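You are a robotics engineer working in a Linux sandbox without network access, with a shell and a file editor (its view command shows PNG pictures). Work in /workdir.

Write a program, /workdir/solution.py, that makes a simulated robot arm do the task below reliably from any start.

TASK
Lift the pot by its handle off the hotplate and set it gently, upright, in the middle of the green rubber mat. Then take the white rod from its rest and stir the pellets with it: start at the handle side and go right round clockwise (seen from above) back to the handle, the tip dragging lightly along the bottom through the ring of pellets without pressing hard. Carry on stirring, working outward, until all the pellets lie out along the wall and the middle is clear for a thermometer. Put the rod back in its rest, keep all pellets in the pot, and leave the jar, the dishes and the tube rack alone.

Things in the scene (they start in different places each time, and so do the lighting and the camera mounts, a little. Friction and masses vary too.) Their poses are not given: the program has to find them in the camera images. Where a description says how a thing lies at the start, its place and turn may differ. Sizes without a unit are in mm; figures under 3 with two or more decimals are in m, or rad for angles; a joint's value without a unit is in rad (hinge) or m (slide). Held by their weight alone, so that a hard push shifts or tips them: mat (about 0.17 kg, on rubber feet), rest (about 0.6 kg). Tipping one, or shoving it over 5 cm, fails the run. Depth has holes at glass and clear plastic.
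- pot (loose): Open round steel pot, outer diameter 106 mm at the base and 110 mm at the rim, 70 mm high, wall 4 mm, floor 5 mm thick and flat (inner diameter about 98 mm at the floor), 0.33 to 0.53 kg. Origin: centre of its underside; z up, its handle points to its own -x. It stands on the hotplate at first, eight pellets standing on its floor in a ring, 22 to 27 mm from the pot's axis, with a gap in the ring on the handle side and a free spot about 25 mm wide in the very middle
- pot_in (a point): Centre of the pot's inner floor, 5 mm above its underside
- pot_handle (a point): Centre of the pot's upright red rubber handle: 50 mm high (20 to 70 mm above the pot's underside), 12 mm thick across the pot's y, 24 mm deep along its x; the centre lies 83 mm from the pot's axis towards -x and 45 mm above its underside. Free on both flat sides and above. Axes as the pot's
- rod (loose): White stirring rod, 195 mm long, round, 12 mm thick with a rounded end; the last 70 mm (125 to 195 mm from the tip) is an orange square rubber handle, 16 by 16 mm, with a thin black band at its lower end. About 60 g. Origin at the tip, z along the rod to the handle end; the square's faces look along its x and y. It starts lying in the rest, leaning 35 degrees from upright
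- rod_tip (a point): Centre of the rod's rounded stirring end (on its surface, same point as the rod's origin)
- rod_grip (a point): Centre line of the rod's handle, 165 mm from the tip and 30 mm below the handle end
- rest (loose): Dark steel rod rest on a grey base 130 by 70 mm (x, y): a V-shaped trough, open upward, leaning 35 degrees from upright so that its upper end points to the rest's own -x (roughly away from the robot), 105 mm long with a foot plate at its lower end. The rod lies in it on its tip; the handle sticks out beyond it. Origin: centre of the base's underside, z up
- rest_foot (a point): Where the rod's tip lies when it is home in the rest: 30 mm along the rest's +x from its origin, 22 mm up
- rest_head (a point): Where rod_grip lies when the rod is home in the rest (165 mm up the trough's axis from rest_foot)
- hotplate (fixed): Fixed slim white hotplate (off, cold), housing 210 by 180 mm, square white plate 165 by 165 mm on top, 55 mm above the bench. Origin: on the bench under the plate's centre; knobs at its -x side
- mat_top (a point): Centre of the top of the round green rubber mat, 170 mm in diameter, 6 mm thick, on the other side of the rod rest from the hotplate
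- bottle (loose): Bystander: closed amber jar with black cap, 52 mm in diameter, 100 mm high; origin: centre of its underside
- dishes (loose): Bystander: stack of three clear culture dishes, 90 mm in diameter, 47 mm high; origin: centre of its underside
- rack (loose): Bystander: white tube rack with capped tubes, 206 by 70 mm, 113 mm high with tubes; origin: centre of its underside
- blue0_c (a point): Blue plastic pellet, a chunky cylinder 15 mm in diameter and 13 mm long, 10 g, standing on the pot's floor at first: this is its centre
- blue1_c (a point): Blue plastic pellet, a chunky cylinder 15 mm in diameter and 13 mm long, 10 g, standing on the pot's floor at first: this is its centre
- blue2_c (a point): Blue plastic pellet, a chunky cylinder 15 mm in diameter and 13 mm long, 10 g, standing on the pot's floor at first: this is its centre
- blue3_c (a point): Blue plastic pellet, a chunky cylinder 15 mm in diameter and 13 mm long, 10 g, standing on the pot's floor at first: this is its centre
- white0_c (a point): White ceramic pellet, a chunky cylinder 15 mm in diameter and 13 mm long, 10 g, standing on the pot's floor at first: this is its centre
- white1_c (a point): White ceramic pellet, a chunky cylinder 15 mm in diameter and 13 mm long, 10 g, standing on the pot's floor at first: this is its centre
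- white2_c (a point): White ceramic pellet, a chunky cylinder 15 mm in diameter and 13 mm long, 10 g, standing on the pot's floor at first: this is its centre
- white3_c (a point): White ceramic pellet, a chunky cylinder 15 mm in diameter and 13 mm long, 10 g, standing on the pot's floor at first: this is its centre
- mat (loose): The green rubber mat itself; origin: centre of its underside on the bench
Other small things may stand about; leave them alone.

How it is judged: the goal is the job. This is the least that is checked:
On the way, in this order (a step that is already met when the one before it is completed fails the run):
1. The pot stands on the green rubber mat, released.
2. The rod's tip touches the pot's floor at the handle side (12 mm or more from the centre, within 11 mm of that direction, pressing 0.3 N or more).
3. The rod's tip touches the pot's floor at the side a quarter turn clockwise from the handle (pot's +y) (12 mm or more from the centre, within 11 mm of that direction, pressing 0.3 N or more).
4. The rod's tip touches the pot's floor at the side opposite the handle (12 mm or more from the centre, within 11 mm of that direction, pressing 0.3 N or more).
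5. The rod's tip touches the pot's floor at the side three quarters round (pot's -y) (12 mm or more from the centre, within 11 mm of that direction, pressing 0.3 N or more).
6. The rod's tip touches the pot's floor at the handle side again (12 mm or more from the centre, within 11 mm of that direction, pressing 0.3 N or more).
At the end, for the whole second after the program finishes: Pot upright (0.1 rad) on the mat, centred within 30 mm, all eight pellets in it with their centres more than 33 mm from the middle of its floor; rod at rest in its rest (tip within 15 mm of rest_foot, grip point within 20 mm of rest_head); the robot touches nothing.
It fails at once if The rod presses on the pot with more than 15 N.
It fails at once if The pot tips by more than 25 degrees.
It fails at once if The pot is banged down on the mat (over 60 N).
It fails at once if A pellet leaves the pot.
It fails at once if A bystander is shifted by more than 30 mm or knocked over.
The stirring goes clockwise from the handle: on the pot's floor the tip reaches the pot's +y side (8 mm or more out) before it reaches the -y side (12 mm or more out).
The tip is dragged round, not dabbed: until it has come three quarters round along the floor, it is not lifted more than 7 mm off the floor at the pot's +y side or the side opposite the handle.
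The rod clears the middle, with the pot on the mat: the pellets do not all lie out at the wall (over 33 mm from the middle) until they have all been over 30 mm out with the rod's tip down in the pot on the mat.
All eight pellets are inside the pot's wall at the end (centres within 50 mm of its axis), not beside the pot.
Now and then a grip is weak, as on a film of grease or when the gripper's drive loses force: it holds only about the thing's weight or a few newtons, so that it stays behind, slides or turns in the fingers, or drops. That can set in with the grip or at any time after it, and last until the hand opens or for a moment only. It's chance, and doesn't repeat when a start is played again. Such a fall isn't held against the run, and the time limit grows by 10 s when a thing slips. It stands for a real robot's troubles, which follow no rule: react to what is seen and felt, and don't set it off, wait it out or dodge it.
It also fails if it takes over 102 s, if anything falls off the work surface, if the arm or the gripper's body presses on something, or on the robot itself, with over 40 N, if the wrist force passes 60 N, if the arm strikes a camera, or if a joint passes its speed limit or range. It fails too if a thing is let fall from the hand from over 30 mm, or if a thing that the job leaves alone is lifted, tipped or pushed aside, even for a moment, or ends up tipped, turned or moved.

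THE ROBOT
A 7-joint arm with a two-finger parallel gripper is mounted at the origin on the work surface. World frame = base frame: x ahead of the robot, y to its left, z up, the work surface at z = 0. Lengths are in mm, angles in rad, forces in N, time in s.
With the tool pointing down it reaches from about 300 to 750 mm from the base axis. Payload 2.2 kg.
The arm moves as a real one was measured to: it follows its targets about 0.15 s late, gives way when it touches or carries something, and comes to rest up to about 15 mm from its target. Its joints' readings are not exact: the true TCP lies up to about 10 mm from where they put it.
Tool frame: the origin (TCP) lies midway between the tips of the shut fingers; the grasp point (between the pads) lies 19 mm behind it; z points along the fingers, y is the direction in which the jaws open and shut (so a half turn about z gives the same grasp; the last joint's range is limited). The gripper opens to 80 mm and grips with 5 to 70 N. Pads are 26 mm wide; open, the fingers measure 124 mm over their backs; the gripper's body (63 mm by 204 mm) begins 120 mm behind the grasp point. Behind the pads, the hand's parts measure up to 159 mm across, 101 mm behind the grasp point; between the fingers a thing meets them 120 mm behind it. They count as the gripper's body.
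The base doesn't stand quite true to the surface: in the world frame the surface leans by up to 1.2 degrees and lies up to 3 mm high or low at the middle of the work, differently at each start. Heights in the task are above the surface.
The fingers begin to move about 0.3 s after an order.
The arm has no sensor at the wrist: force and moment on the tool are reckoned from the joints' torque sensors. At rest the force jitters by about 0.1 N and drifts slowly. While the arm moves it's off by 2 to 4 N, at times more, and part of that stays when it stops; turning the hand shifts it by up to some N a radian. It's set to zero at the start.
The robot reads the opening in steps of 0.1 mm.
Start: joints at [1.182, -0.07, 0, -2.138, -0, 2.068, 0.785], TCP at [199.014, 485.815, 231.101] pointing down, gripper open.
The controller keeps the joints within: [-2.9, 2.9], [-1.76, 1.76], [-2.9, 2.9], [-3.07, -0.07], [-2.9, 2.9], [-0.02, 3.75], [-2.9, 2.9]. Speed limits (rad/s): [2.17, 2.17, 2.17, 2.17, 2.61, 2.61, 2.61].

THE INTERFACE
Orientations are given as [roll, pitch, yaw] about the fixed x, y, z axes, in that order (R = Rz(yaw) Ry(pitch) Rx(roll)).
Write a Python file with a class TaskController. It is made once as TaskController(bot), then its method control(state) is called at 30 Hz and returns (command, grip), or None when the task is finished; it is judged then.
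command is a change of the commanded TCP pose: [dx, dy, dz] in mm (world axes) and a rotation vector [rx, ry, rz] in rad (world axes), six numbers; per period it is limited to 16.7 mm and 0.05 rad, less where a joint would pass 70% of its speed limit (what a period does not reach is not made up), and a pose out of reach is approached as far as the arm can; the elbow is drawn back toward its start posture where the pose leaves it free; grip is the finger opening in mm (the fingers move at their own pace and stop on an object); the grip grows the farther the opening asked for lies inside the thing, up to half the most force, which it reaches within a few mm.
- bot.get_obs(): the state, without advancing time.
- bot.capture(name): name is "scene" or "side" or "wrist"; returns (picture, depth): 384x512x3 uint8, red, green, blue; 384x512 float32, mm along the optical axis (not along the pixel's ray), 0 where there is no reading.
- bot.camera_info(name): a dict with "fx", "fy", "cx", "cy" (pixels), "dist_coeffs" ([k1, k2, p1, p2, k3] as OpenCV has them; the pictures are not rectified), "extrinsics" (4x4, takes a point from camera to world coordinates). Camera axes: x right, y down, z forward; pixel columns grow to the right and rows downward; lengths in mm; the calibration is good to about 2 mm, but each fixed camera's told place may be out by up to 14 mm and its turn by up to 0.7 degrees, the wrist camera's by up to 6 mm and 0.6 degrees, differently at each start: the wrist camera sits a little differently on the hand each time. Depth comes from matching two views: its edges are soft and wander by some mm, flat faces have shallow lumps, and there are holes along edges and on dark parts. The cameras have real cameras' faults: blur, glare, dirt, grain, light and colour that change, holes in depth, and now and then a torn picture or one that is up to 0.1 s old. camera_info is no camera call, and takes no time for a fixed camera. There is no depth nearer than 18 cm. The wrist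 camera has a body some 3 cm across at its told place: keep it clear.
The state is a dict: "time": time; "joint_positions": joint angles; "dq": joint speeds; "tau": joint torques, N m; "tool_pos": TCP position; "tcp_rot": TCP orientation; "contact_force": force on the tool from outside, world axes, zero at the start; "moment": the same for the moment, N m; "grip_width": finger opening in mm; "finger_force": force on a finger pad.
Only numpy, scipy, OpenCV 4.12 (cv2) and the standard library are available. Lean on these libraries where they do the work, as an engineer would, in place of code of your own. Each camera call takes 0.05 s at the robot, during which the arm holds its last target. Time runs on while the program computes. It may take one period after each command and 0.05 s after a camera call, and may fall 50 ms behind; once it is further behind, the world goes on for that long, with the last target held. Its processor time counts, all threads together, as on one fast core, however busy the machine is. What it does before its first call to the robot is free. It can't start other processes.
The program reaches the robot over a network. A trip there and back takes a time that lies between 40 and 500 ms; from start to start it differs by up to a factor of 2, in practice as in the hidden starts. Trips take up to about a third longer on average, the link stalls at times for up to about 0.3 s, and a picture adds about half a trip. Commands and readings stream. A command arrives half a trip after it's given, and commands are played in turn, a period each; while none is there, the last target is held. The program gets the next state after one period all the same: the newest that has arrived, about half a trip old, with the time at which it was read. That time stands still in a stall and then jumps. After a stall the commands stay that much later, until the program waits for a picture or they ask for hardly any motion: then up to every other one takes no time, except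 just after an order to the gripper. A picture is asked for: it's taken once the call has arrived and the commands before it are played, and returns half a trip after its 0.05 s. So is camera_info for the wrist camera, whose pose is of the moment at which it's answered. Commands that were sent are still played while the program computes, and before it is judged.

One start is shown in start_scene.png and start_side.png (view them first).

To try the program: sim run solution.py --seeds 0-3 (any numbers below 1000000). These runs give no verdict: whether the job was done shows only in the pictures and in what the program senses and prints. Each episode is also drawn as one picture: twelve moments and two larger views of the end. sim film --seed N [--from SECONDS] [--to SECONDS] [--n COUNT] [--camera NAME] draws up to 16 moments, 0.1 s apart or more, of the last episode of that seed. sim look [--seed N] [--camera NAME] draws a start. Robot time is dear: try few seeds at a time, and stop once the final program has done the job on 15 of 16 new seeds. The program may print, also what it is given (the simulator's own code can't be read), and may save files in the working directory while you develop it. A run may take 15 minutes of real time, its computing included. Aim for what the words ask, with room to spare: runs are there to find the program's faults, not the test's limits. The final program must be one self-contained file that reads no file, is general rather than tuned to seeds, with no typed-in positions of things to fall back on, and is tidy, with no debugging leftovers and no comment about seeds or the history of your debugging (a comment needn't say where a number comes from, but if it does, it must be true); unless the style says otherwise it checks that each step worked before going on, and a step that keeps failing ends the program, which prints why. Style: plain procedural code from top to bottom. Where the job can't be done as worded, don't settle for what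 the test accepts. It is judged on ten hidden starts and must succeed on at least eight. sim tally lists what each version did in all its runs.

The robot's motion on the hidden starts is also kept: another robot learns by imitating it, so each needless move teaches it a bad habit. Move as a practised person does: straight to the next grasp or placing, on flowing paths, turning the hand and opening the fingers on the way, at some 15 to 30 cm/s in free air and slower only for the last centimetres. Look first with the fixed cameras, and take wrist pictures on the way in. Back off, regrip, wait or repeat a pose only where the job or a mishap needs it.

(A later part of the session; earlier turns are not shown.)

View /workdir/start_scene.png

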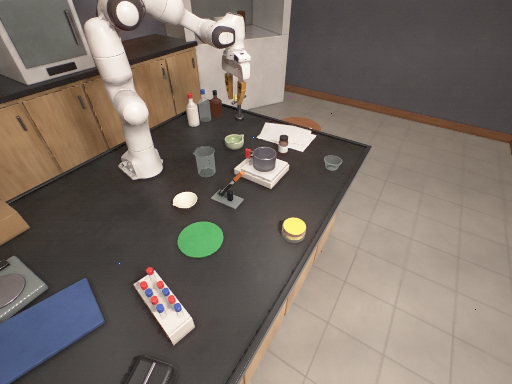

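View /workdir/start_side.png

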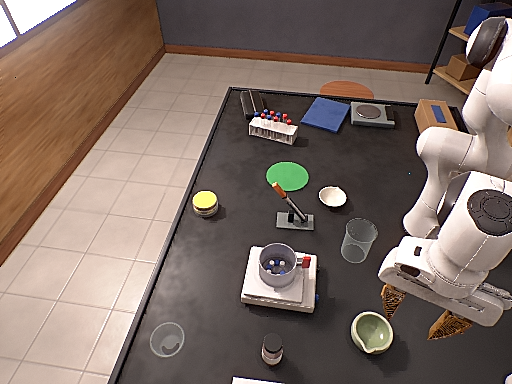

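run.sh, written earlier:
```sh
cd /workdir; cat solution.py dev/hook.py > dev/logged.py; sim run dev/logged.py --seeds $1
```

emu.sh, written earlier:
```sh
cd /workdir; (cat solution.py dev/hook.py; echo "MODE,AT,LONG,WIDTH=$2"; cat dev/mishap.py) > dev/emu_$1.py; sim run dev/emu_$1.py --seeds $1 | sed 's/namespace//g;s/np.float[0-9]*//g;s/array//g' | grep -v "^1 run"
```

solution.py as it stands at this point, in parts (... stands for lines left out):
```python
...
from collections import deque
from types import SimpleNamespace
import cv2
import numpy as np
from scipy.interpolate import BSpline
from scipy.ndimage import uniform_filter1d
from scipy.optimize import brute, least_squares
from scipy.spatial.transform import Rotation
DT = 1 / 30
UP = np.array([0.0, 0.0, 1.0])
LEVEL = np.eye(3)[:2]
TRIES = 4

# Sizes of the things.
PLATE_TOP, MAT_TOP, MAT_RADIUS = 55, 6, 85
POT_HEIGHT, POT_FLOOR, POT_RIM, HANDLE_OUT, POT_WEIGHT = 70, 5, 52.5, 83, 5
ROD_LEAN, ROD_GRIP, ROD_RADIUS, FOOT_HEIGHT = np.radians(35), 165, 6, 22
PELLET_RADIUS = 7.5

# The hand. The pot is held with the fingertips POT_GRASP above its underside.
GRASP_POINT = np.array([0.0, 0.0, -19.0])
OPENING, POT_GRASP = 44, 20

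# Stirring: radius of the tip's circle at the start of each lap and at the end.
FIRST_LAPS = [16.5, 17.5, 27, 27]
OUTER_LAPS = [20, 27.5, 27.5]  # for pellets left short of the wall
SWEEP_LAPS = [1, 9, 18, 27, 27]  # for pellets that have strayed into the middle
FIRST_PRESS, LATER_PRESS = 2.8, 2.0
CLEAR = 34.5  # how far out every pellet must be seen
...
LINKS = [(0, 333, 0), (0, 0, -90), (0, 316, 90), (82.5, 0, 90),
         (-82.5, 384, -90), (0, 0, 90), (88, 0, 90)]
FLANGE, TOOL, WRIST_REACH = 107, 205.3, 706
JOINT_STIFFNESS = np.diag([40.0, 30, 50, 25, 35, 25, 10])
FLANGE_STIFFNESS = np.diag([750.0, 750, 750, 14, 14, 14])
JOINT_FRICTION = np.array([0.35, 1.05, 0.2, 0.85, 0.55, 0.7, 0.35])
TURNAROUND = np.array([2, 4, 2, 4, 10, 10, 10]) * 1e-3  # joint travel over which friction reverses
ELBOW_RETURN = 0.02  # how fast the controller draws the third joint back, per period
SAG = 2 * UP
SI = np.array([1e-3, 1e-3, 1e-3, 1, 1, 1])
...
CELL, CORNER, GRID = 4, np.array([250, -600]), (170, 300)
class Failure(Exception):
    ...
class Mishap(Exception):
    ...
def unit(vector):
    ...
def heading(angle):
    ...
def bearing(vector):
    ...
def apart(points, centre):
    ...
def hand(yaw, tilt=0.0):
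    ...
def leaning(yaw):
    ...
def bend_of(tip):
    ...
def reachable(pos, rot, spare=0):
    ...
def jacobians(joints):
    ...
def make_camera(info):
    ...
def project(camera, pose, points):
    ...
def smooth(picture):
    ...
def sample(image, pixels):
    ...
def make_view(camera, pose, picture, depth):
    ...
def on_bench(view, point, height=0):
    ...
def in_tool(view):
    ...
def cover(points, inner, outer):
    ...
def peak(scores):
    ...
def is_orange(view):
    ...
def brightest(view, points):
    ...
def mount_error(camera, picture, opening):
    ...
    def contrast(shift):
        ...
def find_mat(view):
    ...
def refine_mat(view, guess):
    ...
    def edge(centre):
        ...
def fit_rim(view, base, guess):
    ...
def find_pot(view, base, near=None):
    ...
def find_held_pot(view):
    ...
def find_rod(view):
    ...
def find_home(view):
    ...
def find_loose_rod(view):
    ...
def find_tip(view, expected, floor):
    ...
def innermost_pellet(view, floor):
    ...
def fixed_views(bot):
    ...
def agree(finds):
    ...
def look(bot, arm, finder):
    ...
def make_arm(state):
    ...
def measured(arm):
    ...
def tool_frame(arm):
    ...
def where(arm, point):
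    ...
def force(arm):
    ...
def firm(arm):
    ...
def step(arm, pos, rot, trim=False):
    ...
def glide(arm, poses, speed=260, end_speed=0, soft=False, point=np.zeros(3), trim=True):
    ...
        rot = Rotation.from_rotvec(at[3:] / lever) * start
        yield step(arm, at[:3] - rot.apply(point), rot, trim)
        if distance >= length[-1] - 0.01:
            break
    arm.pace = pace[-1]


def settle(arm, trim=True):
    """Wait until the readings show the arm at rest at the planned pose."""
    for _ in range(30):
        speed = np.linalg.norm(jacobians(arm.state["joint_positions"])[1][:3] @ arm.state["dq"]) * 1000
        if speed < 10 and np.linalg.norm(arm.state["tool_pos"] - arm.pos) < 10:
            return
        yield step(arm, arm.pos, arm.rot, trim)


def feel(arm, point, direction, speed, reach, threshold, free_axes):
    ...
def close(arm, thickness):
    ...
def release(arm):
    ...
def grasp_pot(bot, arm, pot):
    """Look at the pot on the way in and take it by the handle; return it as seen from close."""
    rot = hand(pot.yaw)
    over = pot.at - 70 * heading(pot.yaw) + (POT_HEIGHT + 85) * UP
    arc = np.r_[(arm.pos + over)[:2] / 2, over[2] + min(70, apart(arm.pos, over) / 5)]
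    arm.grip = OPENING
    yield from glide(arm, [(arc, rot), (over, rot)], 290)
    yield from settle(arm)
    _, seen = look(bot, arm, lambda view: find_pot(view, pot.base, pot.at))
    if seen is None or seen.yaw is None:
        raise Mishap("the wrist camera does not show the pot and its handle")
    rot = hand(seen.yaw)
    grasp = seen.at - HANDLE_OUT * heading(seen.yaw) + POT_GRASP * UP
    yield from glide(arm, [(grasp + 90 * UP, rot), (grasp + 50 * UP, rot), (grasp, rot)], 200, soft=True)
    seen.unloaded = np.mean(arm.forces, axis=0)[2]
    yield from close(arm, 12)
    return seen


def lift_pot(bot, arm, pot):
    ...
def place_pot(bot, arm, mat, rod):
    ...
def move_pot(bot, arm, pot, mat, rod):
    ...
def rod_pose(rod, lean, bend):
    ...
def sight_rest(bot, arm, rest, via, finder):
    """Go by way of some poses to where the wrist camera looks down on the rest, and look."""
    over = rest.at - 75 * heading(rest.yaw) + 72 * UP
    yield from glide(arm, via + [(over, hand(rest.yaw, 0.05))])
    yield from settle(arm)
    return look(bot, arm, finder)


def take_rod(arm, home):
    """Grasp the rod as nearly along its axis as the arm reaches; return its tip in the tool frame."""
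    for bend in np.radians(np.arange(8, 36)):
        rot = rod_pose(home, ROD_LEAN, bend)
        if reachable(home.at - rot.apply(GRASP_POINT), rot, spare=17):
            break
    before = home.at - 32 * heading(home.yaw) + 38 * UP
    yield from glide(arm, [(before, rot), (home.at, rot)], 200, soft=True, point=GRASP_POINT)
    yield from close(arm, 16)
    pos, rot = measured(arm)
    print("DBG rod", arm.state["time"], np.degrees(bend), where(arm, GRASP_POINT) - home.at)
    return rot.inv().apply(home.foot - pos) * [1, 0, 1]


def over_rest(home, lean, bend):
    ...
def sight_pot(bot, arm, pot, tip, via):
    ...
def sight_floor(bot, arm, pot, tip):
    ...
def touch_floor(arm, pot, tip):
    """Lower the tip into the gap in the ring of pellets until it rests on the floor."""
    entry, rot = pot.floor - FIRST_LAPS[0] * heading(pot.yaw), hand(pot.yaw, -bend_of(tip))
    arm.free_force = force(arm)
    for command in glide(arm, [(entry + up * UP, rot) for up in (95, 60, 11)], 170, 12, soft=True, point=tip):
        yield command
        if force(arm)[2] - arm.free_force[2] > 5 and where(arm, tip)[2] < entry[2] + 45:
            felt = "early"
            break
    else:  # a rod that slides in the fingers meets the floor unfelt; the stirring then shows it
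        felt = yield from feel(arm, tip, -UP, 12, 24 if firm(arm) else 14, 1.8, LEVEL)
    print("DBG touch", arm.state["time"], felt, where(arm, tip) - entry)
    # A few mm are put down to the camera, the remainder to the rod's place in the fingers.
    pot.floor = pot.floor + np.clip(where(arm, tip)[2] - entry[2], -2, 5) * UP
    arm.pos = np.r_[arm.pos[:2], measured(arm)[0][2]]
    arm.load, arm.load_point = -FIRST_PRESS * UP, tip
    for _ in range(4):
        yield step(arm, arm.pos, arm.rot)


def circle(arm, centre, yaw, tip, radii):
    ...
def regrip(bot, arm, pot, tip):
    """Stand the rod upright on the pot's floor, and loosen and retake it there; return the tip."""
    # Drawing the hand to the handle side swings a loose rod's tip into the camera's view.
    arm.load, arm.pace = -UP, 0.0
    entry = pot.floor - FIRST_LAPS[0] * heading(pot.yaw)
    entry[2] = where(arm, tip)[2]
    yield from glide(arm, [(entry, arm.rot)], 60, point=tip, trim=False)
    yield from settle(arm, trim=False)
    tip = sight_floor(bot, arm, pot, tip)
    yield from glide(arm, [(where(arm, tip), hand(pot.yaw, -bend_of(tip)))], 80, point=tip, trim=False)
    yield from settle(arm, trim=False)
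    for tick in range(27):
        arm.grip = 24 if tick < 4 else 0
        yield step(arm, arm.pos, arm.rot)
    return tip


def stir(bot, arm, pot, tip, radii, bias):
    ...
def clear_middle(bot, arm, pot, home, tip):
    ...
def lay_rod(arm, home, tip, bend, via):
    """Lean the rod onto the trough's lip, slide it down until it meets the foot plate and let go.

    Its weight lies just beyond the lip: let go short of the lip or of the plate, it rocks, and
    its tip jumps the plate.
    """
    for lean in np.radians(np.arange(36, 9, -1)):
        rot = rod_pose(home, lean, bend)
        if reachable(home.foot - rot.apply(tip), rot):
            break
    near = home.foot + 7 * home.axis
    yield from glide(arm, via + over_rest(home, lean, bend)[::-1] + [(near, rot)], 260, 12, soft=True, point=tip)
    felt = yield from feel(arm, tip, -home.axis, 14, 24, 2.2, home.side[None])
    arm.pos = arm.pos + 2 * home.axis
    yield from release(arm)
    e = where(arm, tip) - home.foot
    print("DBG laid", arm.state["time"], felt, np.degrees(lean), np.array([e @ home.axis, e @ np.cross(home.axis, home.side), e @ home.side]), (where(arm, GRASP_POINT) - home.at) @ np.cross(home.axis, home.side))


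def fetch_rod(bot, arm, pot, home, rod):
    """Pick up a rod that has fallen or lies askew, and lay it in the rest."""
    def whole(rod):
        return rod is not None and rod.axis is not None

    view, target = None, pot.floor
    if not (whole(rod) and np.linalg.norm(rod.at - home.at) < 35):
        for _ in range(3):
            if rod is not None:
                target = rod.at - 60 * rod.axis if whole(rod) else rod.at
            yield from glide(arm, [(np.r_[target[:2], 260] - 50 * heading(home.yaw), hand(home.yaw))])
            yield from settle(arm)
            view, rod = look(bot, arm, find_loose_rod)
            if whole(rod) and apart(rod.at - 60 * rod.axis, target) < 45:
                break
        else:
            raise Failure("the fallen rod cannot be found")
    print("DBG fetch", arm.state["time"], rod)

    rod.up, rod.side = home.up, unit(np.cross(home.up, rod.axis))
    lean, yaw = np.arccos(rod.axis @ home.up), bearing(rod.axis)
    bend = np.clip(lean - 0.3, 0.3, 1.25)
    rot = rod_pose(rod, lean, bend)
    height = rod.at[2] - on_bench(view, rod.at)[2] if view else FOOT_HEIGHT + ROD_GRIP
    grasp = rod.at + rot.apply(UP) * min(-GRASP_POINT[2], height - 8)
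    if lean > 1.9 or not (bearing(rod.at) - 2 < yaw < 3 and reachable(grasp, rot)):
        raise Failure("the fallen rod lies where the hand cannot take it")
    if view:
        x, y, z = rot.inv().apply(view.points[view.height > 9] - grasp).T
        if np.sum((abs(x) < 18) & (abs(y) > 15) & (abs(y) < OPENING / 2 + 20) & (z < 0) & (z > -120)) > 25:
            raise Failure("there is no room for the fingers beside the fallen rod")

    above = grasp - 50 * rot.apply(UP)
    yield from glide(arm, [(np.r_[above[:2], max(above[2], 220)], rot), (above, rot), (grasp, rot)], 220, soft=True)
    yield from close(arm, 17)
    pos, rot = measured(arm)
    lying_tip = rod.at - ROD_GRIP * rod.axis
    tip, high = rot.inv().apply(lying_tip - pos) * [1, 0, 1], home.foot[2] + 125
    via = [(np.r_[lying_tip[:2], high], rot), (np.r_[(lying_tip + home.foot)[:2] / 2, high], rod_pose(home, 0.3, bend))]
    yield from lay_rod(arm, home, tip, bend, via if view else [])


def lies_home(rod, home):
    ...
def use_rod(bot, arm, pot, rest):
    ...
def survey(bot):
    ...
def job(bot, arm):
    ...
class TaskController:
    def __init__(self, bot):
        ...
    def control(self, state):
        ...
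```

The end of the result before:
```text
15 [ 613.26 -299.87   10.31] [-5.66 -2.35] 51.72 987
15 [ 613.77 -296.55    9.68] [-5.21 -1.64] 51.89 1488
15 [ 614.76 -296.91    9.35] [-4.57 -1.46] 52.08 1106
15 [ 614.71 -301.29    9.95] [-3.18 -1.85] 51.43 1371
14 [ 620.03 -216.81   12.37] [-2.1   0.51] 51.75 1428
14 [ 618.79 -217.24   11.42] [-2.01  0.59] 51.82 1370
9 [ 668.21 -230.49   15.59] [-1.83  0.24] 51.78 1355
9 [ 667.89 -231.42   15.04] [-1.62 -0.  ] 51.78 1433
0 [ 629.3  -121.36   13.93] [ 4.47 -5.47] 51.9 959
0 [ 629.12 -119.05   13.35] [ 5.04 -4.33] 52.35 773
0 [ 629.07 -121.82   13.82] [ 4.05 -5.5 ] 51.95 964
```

```bash
cd /workdir; sed -i 's/70, 5, 52.5, 83, 5/70, 5, 51.8, 83, 5/' solution.py; bash dev/emu.sh 11 "'rod',6.5,99,15.97" & bash dev/emu.sh 12 "'pot',0.1,99,11.97" > /tmp/o; wait; cat /tmp/o
```

```text
seed 11: ran (70.43 s, 0.69 s of it while the program computed)
  peaks (forces smoothed over 0.04 s; joint_speed as a share of its limit): {'wrist_N': 6.38, 'joint_speed': 0.78}
  printed:
    LOG 18
    DBG lift 6.5833 16.409434908339293 4.974628986234878
    DBG held (at=([82.8 ,  0.  , 23.55]), droop=(0.0051912827240644)) [-6.54 -5.29  5.57]
    DBG down 12.075 [-0.58  0.24 -2.16]
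    DBG rod 16.925 16.0 [ 1.52 -0.79  0.3 ]
    DBG sight 19.5333 off mat [-2.43 -1.41] [-47.82  -0.   140.  ] None
    DBG touch 21.55 True [0.05 0.26 2.23]
    DBG floor 21.8667 [-0.05  3.1  -3.1 ] [-47.82  -0.   140.  ] None
    STIR 21.8667 614.774674818756 -297.3062886842108 17.557137974085407 -47.750599227165814 0.0 139.75798800502199
    EMU 23.7583 13.99 34.95
    DBG sunk 23.8667 3.9716666666666636 0.31749963845435575
    Rod: it slides in the fingers
    EMU 24.2667 16.13 4.72
    EMU 24.7667 16.0 0.81
    DBG floor 25.05 [ 0.06  0.31 -2.86] [-47.75   0.   139.76] [-17.82   0.23 145.82]
    EMU 25.45 16.0 0.48
    EMU 25.95 16.0 0.42
    EMU ends 26.2167
    DBG floor 27.3 [ 1.95 -0.08 -3.29] [-17.75   0.23 145.22] [-17.17  -0.03 145.28]
    STIR 27.9667 616.961993168516 -297.4401890818211 17.557137974085407 -16.902549717447773 -0.02529288964902113 142.7387517033286
    DBG sunk 33.6 11.965000000000037 -0.273827594220018
    Rod: it slides in the fingers
    DBG floor 34.45 [-0.69 -0.3  -3.25] [-16.9   -0.03 142.74] [ -5.34   1.38 143.53]
    DBG floor 36.2417 [ 0.59  0.36 -3.39] [ -5.24   1.35 140.46] [ -1.95   0.29 140.54]
    STIR 36.7083 617.042958882132 -297.7592123588523 17.557137974085407 -1.921225301156974 0.2891178140181846 137.877865325426
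    STIREND 45.675 -0.16129338931647139
    DBG sight 47.2167 off mat [-2.24 -2.01] [ -1.92   0.29 137.88] [ -2.7    0.22 137.87]
    DBG pellet 36.685276206976646 [26.19 25.69  0.  ]
    DBG laid 50.675 True 27.0 [ 1.55 -3.67 -2.12] 17.971564190868694
    DBG end False [ -1.84  -3.16 -21.83] [-24.6  -10.74  -2.72]
    DBG fetch 52.3667 (at=([665.79, -86.38, 138.52]), axis=([0.69, 0.11, 0.72]))
    DBG laid 59.1 True 36.0 [-1.82 -3.47 -0.01] -6.504565570338742
    DBG end False [ -2.16  -3.33 -20.8 ] [-24.14  -8.2   -2.82]
    DBG fetch 60.9167 (at=([665.47, -86.55, 139.55]), axis=([0.69, 0.09, 0.72]))
    DBG laid 67.2083 True 36.0 [-0.47 -1.03 -0.41] -3.3431895431732417
    DBG end True [ 5.76 -5.44 -2.82] [-2.38 -3.61  2.82]
    Done: the pot is on the mat, its middle is clear and the rod is in its rest.
seed 11 drawn, picture: /workdir/pics/film_29_11.png
seed 12: ran (47.93 s, 0.55 s of it while the program computed)
  peaks (forces smoothed over 0.04 s; joint_speed as a share of its limit): {'wrist_N': 6.51, 'joint_speed': 0.62}
  printed:
    LOG 17
    DBG lift 7.4167 14.686645830638085 4.924025927390068
    EMU 7.4167 10.84 18.09
    EMU 7.9167 11.97 1.12
    Pot: the handle slips in the fingers
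    EMU ends 8.225
    DBG lift 13.7417 9.783744461676307 5.0682796128383085
    DBG held (at=([82.77,  0.  , 23.36]), droop=(0.005935778424441447)) [ 7.89 13.39  7.81]
    DBG down 19.45 [ 0.27 -0.64  0.16]
    DBG rod 24.75 8.0 [ 1.39  0.81 -0.18]
    DBG sight 27.5917 off mat [1.66 0.8 ] [-25.27   0.   144.6 ] [-26.15  -1.37 144.46]
    DBG touch 29.8583 True [-0.06 -1.12  1.91]
    DBG floor 30.2167 [-2.37  0.96 -2.8 ] [-26.15  -1.37 144.46] [-27.23  -0.78 144.29]
    STIR 30.2167 538.7589395737797 327.9247240373469 20.738341678054894 -27.208639706053322 -0.7820758460925759 144.1805033718254
    STIREND 39.1833 0.473773769704759
    DBG sight 40.8667 off mat [1.56 0.75] [-27.21  -0.78 144.18] [-25.17  -0.51 144.51]
    DBG pellet 38.07195559054482 [-35.68 -13.28   0.  ]
    DBG laid 44.9167 True 36.0 [-0.98 -0.63 -1.03] -3.276739873583909
    DBG end True [ 2.4  -0.95  0.33] [-1.35 -0.31  2.88]
    Done: the pot is on the mat, its middle is clear and the rod is in its rest.
seed 12 drawn, picture: /workdir/pics/film_30_12.png
```

```bash
cd /workdir; python3 - <<'E'
s=open('solution.py').read()
def between(a,b,new):
    global s
    i=s.index(a);j=s.index(b,i);s=s[:i]+new+s[j:]
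def rep(a,b):
    global s
    assert a in s,a
    s=s.replace(a,b)
between("def take_rod","    before = home.at",'''def rod_grasp(home):
    """The hand's orientation at the rod in its rest: as nearly along its axis as the arm reaches."""
    for bend in np.radians(np.arange(8, 36)):
        rot = rod_pose(home, ROD_LEAN, bend)
        if reachable(home.at - rot.apply(GRASP_POINT), rot, spare=17):
            break
    return rot


def take_rod(arm, home):
    """Grasp the rod in its rest; return its tip in the tool frame."""
    rot = rod_grasp(home)
''')
rep('np.degrees(bend), where(arm, GRASP_POINT)','where(arm, GRASP_POINT)')
rep('''    arm.pos = arm.pos + 2 * home.axis
''','''    arm.pos = arm.pos + 2 * home.axis
    if lean < ROD_LEAN - 0.02:  # it has turned in the fingers: hold it lightly and let it pivot down
        arm.grip = ROD_HANDLE - 0.25
        yield from hold(arm, 0.4)
        grip = home.foot + home.axis * (np.linalg.norm(tip - GRASP_POINT) - 1)
        yield from glide(arm, [(grip, rod_grasp(home))], 60, soft=True, point=GRASP_POINT, trim=False)
''')
rep("def settle(",'''def hold(arm, seconds):
    for _ in range(round(seconds / DT)):
        yield step(arm, arm.pos, arm.rot)


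def settle(''')
rep('''    for _ in range(4):
        yield step(arm, arm.pos, arm.rot)
''','''    yield from hold(arm, 0.13)
''')
rep('''    for tick in range(27):
        arm.grip = 24 if tick < 4 else 0
        yield step(arm, arm.pos, arm.rot)
''','''    arm.grip = ROD_HANDLE + 8
    yield from hold(arm, 0.13)  # too brief for the rod to topple
    arm.grip = 0
    yield from hold(arm, 0.75)
''')
rep("close(arm, 16)","close(arm, ROD_HANDLE)");rep("close(arm, 17)","close(arm, ROD_HANDLE + 1)");rep("close(arm, 12)","close(arm, POT_HANDLE)")
rep("PELLET_RADIUS = 7.5","POT_HANDLE, ROD_HANDLE, PELLET_RADIUS = 12, 16, 7.5")
open('solution.py','w').write(s)
E
bash dev/emu.sh 11 "'rod',6.5,99,15.97" | grep -v "EMU 2" & bash dev/run.sh 13-16 | grep -v "STIR\|peaks\|printed" > /tmp/o; wait; cat /tmp/o
```

```text
seed 11: ran (46.34 s, 0.43 s of it while the program computed)
  peaks (forces smoothed over 0.04 s; joint_speed as a share of its limit): {'wrist_N': 6.06, 'joint_speed': 0.77}
  printed:
    LOG 19
    DBG lift 6.5333 16.40385413164975 5.134439191523053
    DBG held (at=([82.7 ,  0.  , 23.55]), droop=(0.007579027245251674)) [-6.87 -5.2   5.59]
    DBG down 12.0167 [-0.58  0.27 -2.15]
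    DBG rod 16.8667 [ 1.5  -0.77  0.28]
    DBG sight 19.45 off mat [-2.64 -1.17] [-47.81  -0.   139.98] None
    DBG touch 21.4583 True [0.08 0.21 2.27]
    DBG floor 21.775 [-0.08  2.92 -3.03] [-47.81  -0.   139.98] None
    STIR 21.775 614.5511086136376 -297.0506971030777 17.531719862357363 -47.744763446310074 0.0 139.753939109433
    DBG sunk 23.8083 4.044999999999997 0.3083414281409332
    Rod: it slides in the fingers
    DBG floor 24.9583 [ 0.25  0.24 -2.82] [-47.74   0.   139.75] [-18.79   1.03 145.71]
    EMU ends 26.0917
    DBG floor 27.1417 [ 1.59 -0.04 -3.3 ] [-18.7    1.02 144.95] [-17.04  -0.33 145.13]
    STIR 27.8333 616.5627836712031 -297.218013871631 17.531719862357363 -16.76372379609297 -0.32323371067925666 142.5140453587043
    STIREND 36.8083 -0.428865158749844
    DBG sight 38.225 off mat [-2.77 -1.82] [-16.76  -0.32 142.51] [-16.03  -0.36 142.59]
    DBG pellet 38.838395845125504 [38.68  3.51  0.  ]
    DBG laid 43.1167 True 29.999999999999996 [  3.77 -30.69   0.71] -1.6023560778104358
    DBG end True [ 4.88 -2.53 -2.2 ] [-1.18 -5.13  2.24]
    Done: the pot is on the mat, its middle is clear and the rod is in its rest.
seed 11 drawn, picture: /workdir/pics/film_31_11.png
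seed 13: ran (42.05 s, 0.43 s of it while the program computed)
    LOG 20
    DBG lift 7.6083 8.69773585594676 6.12270360660555
    DBG held (at=([81.93,  0.  , 24.1 ]), droop=(0.02678355970608453)) [ 6.35  5.57 11.45]
    DBG down 13.0833 [-0.68 -0.94  1.4 ]
    DBG rod 18.35 [ 1.57  0.92 -0.27]
    DBG sight 21.1667 off mat [ 1.01 -1.87] [-25.47   0.   144.59] [-24.66   0.84 144.71]
    DBG touch 23.55 True [-0.23 -1.61  2.93]
    DBG floor 24.1333 [-2.83  2.01 -4.29] [-24.66   0.84 144.71] [-26.4    0.22 144.44]
    DBG sight 34.6 off mat [ 0.58 -1.75] [-26.35   0.22 144.17] [-23.49  -0.34 144.6 ]
    DBG pellet 38.93118468093976 [-38.05  -8.25   0.  ]
    DBG laid 38.6167 True 36.0 [-1.29 -0.76 -0.99] -3.2804795170810883
    DBG end True [ 2.87 -3.04 -2.05] [-5.68  3.08  4.97]
    Done: the pot is on the mat, its middle is clear and the rod is in its rest.
seed 14: ran (39.66 s, 0.46 s of it while the program computed)
    LOG 21
    DBG lift 7.1917 13.530703877051678 6.0028776153943655
    DBG held (at=([82.39,  0.  , 23.84]), droop=(0.015465277300734792)) [5.24 8.25 2.82]
    DBG down 12.4917 [-0.64 -0.76 -0.13]
    DBG rod 17.5 [ 1.57  0.86 -0.9 ]
    DBG sight 20.1 off mat [ 0.5  -0.96] [-26.29  -0.   144.04] [-28.66  -1.59 143.63]
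    DBG touch 22.225 True [-0.71 -0.69  3.52]
    DBG floor 22.5583 [-2.5   0.51 -4.35] [-28.66  -1.59 143.63] [-29.72  -1.58 143.44]
    DBG sight 32.9833 off mat [ 0.27 -0.75] [-29.7   -1.58 143.32] [-27.37  -1.39 143.73]
    DBG pellet 38.390607982565726 [ 25.38 -28.81   0.  ]
    DBG laid 36.7083 True 36.0 [-0.48  0.22  0.26] -2.612836096934034
    DBG end True [ 2.12 -1.62 -0.14] [-0.72  1.94  1.64]
    Done: the pot is on the mat, its middle is clear and the rod is in its rest.
seed 15: ran (40.88 s, 0.42 s of it while the program computed)
    LOG 23
    DBG lift 6.425 15.309398360974157 5.736723875682332
    DBG held (at=([82.01,  0.  , 23.74]), droop=(0.024646733036425613)) [ -9.4  -11.91   1.46]
    DBG down 12.6 [-0.16  0.93 -1.11]
    DBG rod 17.9667 [ 1.2  -0.54  0.06]
    DBG sight 20.7 off mat [-2.23  0.27] [-25.01  -0.   144.83] [-25.1   -1.71 144.81]
    DBG touch 22.8167 True [0.05 0.32 2.94]
    DBG floor 23.1833 [ 0.57  1.92 -3.07] [-25.1   -1.71 144.81] [-25.34  -0.75 144.78]
    DBG sight 33.6917 off mat [-2.65  0.18] [-25.32  -0.75 144.66] [-23.22  -0.85 144.97]
    DBG pellet 38.52407317910921 [-35.25 -15.54   0.  ]
    DBG laid 37.7083 True 36.0 [-0.45 -0.8  -0.27] -3.6489872351083874
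    DBG end True [ 3.18 -1.22 -2.5 ] [-5.01 -1.3   3.46]
    Done: the pot is on the mat, its middle is clear and the rod is in its rest.
seed 16: ran (42.66 s, 0.49 s of it while the program computed)
    LOG 22
    DBG lift 7.8833 10.330623659752746 7.220540911708772
    DBG held (at=([81.21,  0.  , 21.6 ]), droop=(0.04382710711683022)) [5.83 3.12 7.02]
    DBG down 13.45 [-1.89 -1.33  0.93]
    DBG rod 18.9667 [1.66 0.91 0.2 ]
    DBG sight 21.7833 off mat [ 1.65 -1.84] [-25.48  -0.   145.09] [-26.19   0.02 144.98]
    DBG touch 23.875 True [-0.44 -0.99  2.92]
    DBG floor 24.2667 [-1.6   1.43 -3.44] [-26.19   0.02 144.98] [-26.46  -0.08 144.94]
    DBG sight 34.8 off mat [ 1.79 -1.92] [-26.45  -0.08 144.87] [-24.6    0.02 145.16]
    DBG pellet 38.01794011286407 [-9.9  36.71  0.  ]
    DBG laid 39.1667 True 36.0 [-2.33 -1.21 -1.18] -3.3220751676265388
    DBG end True [ 1.9  -0.74 -0.04] [-1.98 -2.35  2.56]
    Done: the pot is on the mat, its middle is clear and the rod is in its rest.
seed 13 drawn, picture: /workdir/pics/film_35_13.png
seed 14 drawn, picture: /workdir/pics/film_35_14.png
seed 15 drawn, picture: /workdir/pics/film_35_15.png
seed 16 drawn, picture: /workdir/pics/film_35_16.png
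4 run
```

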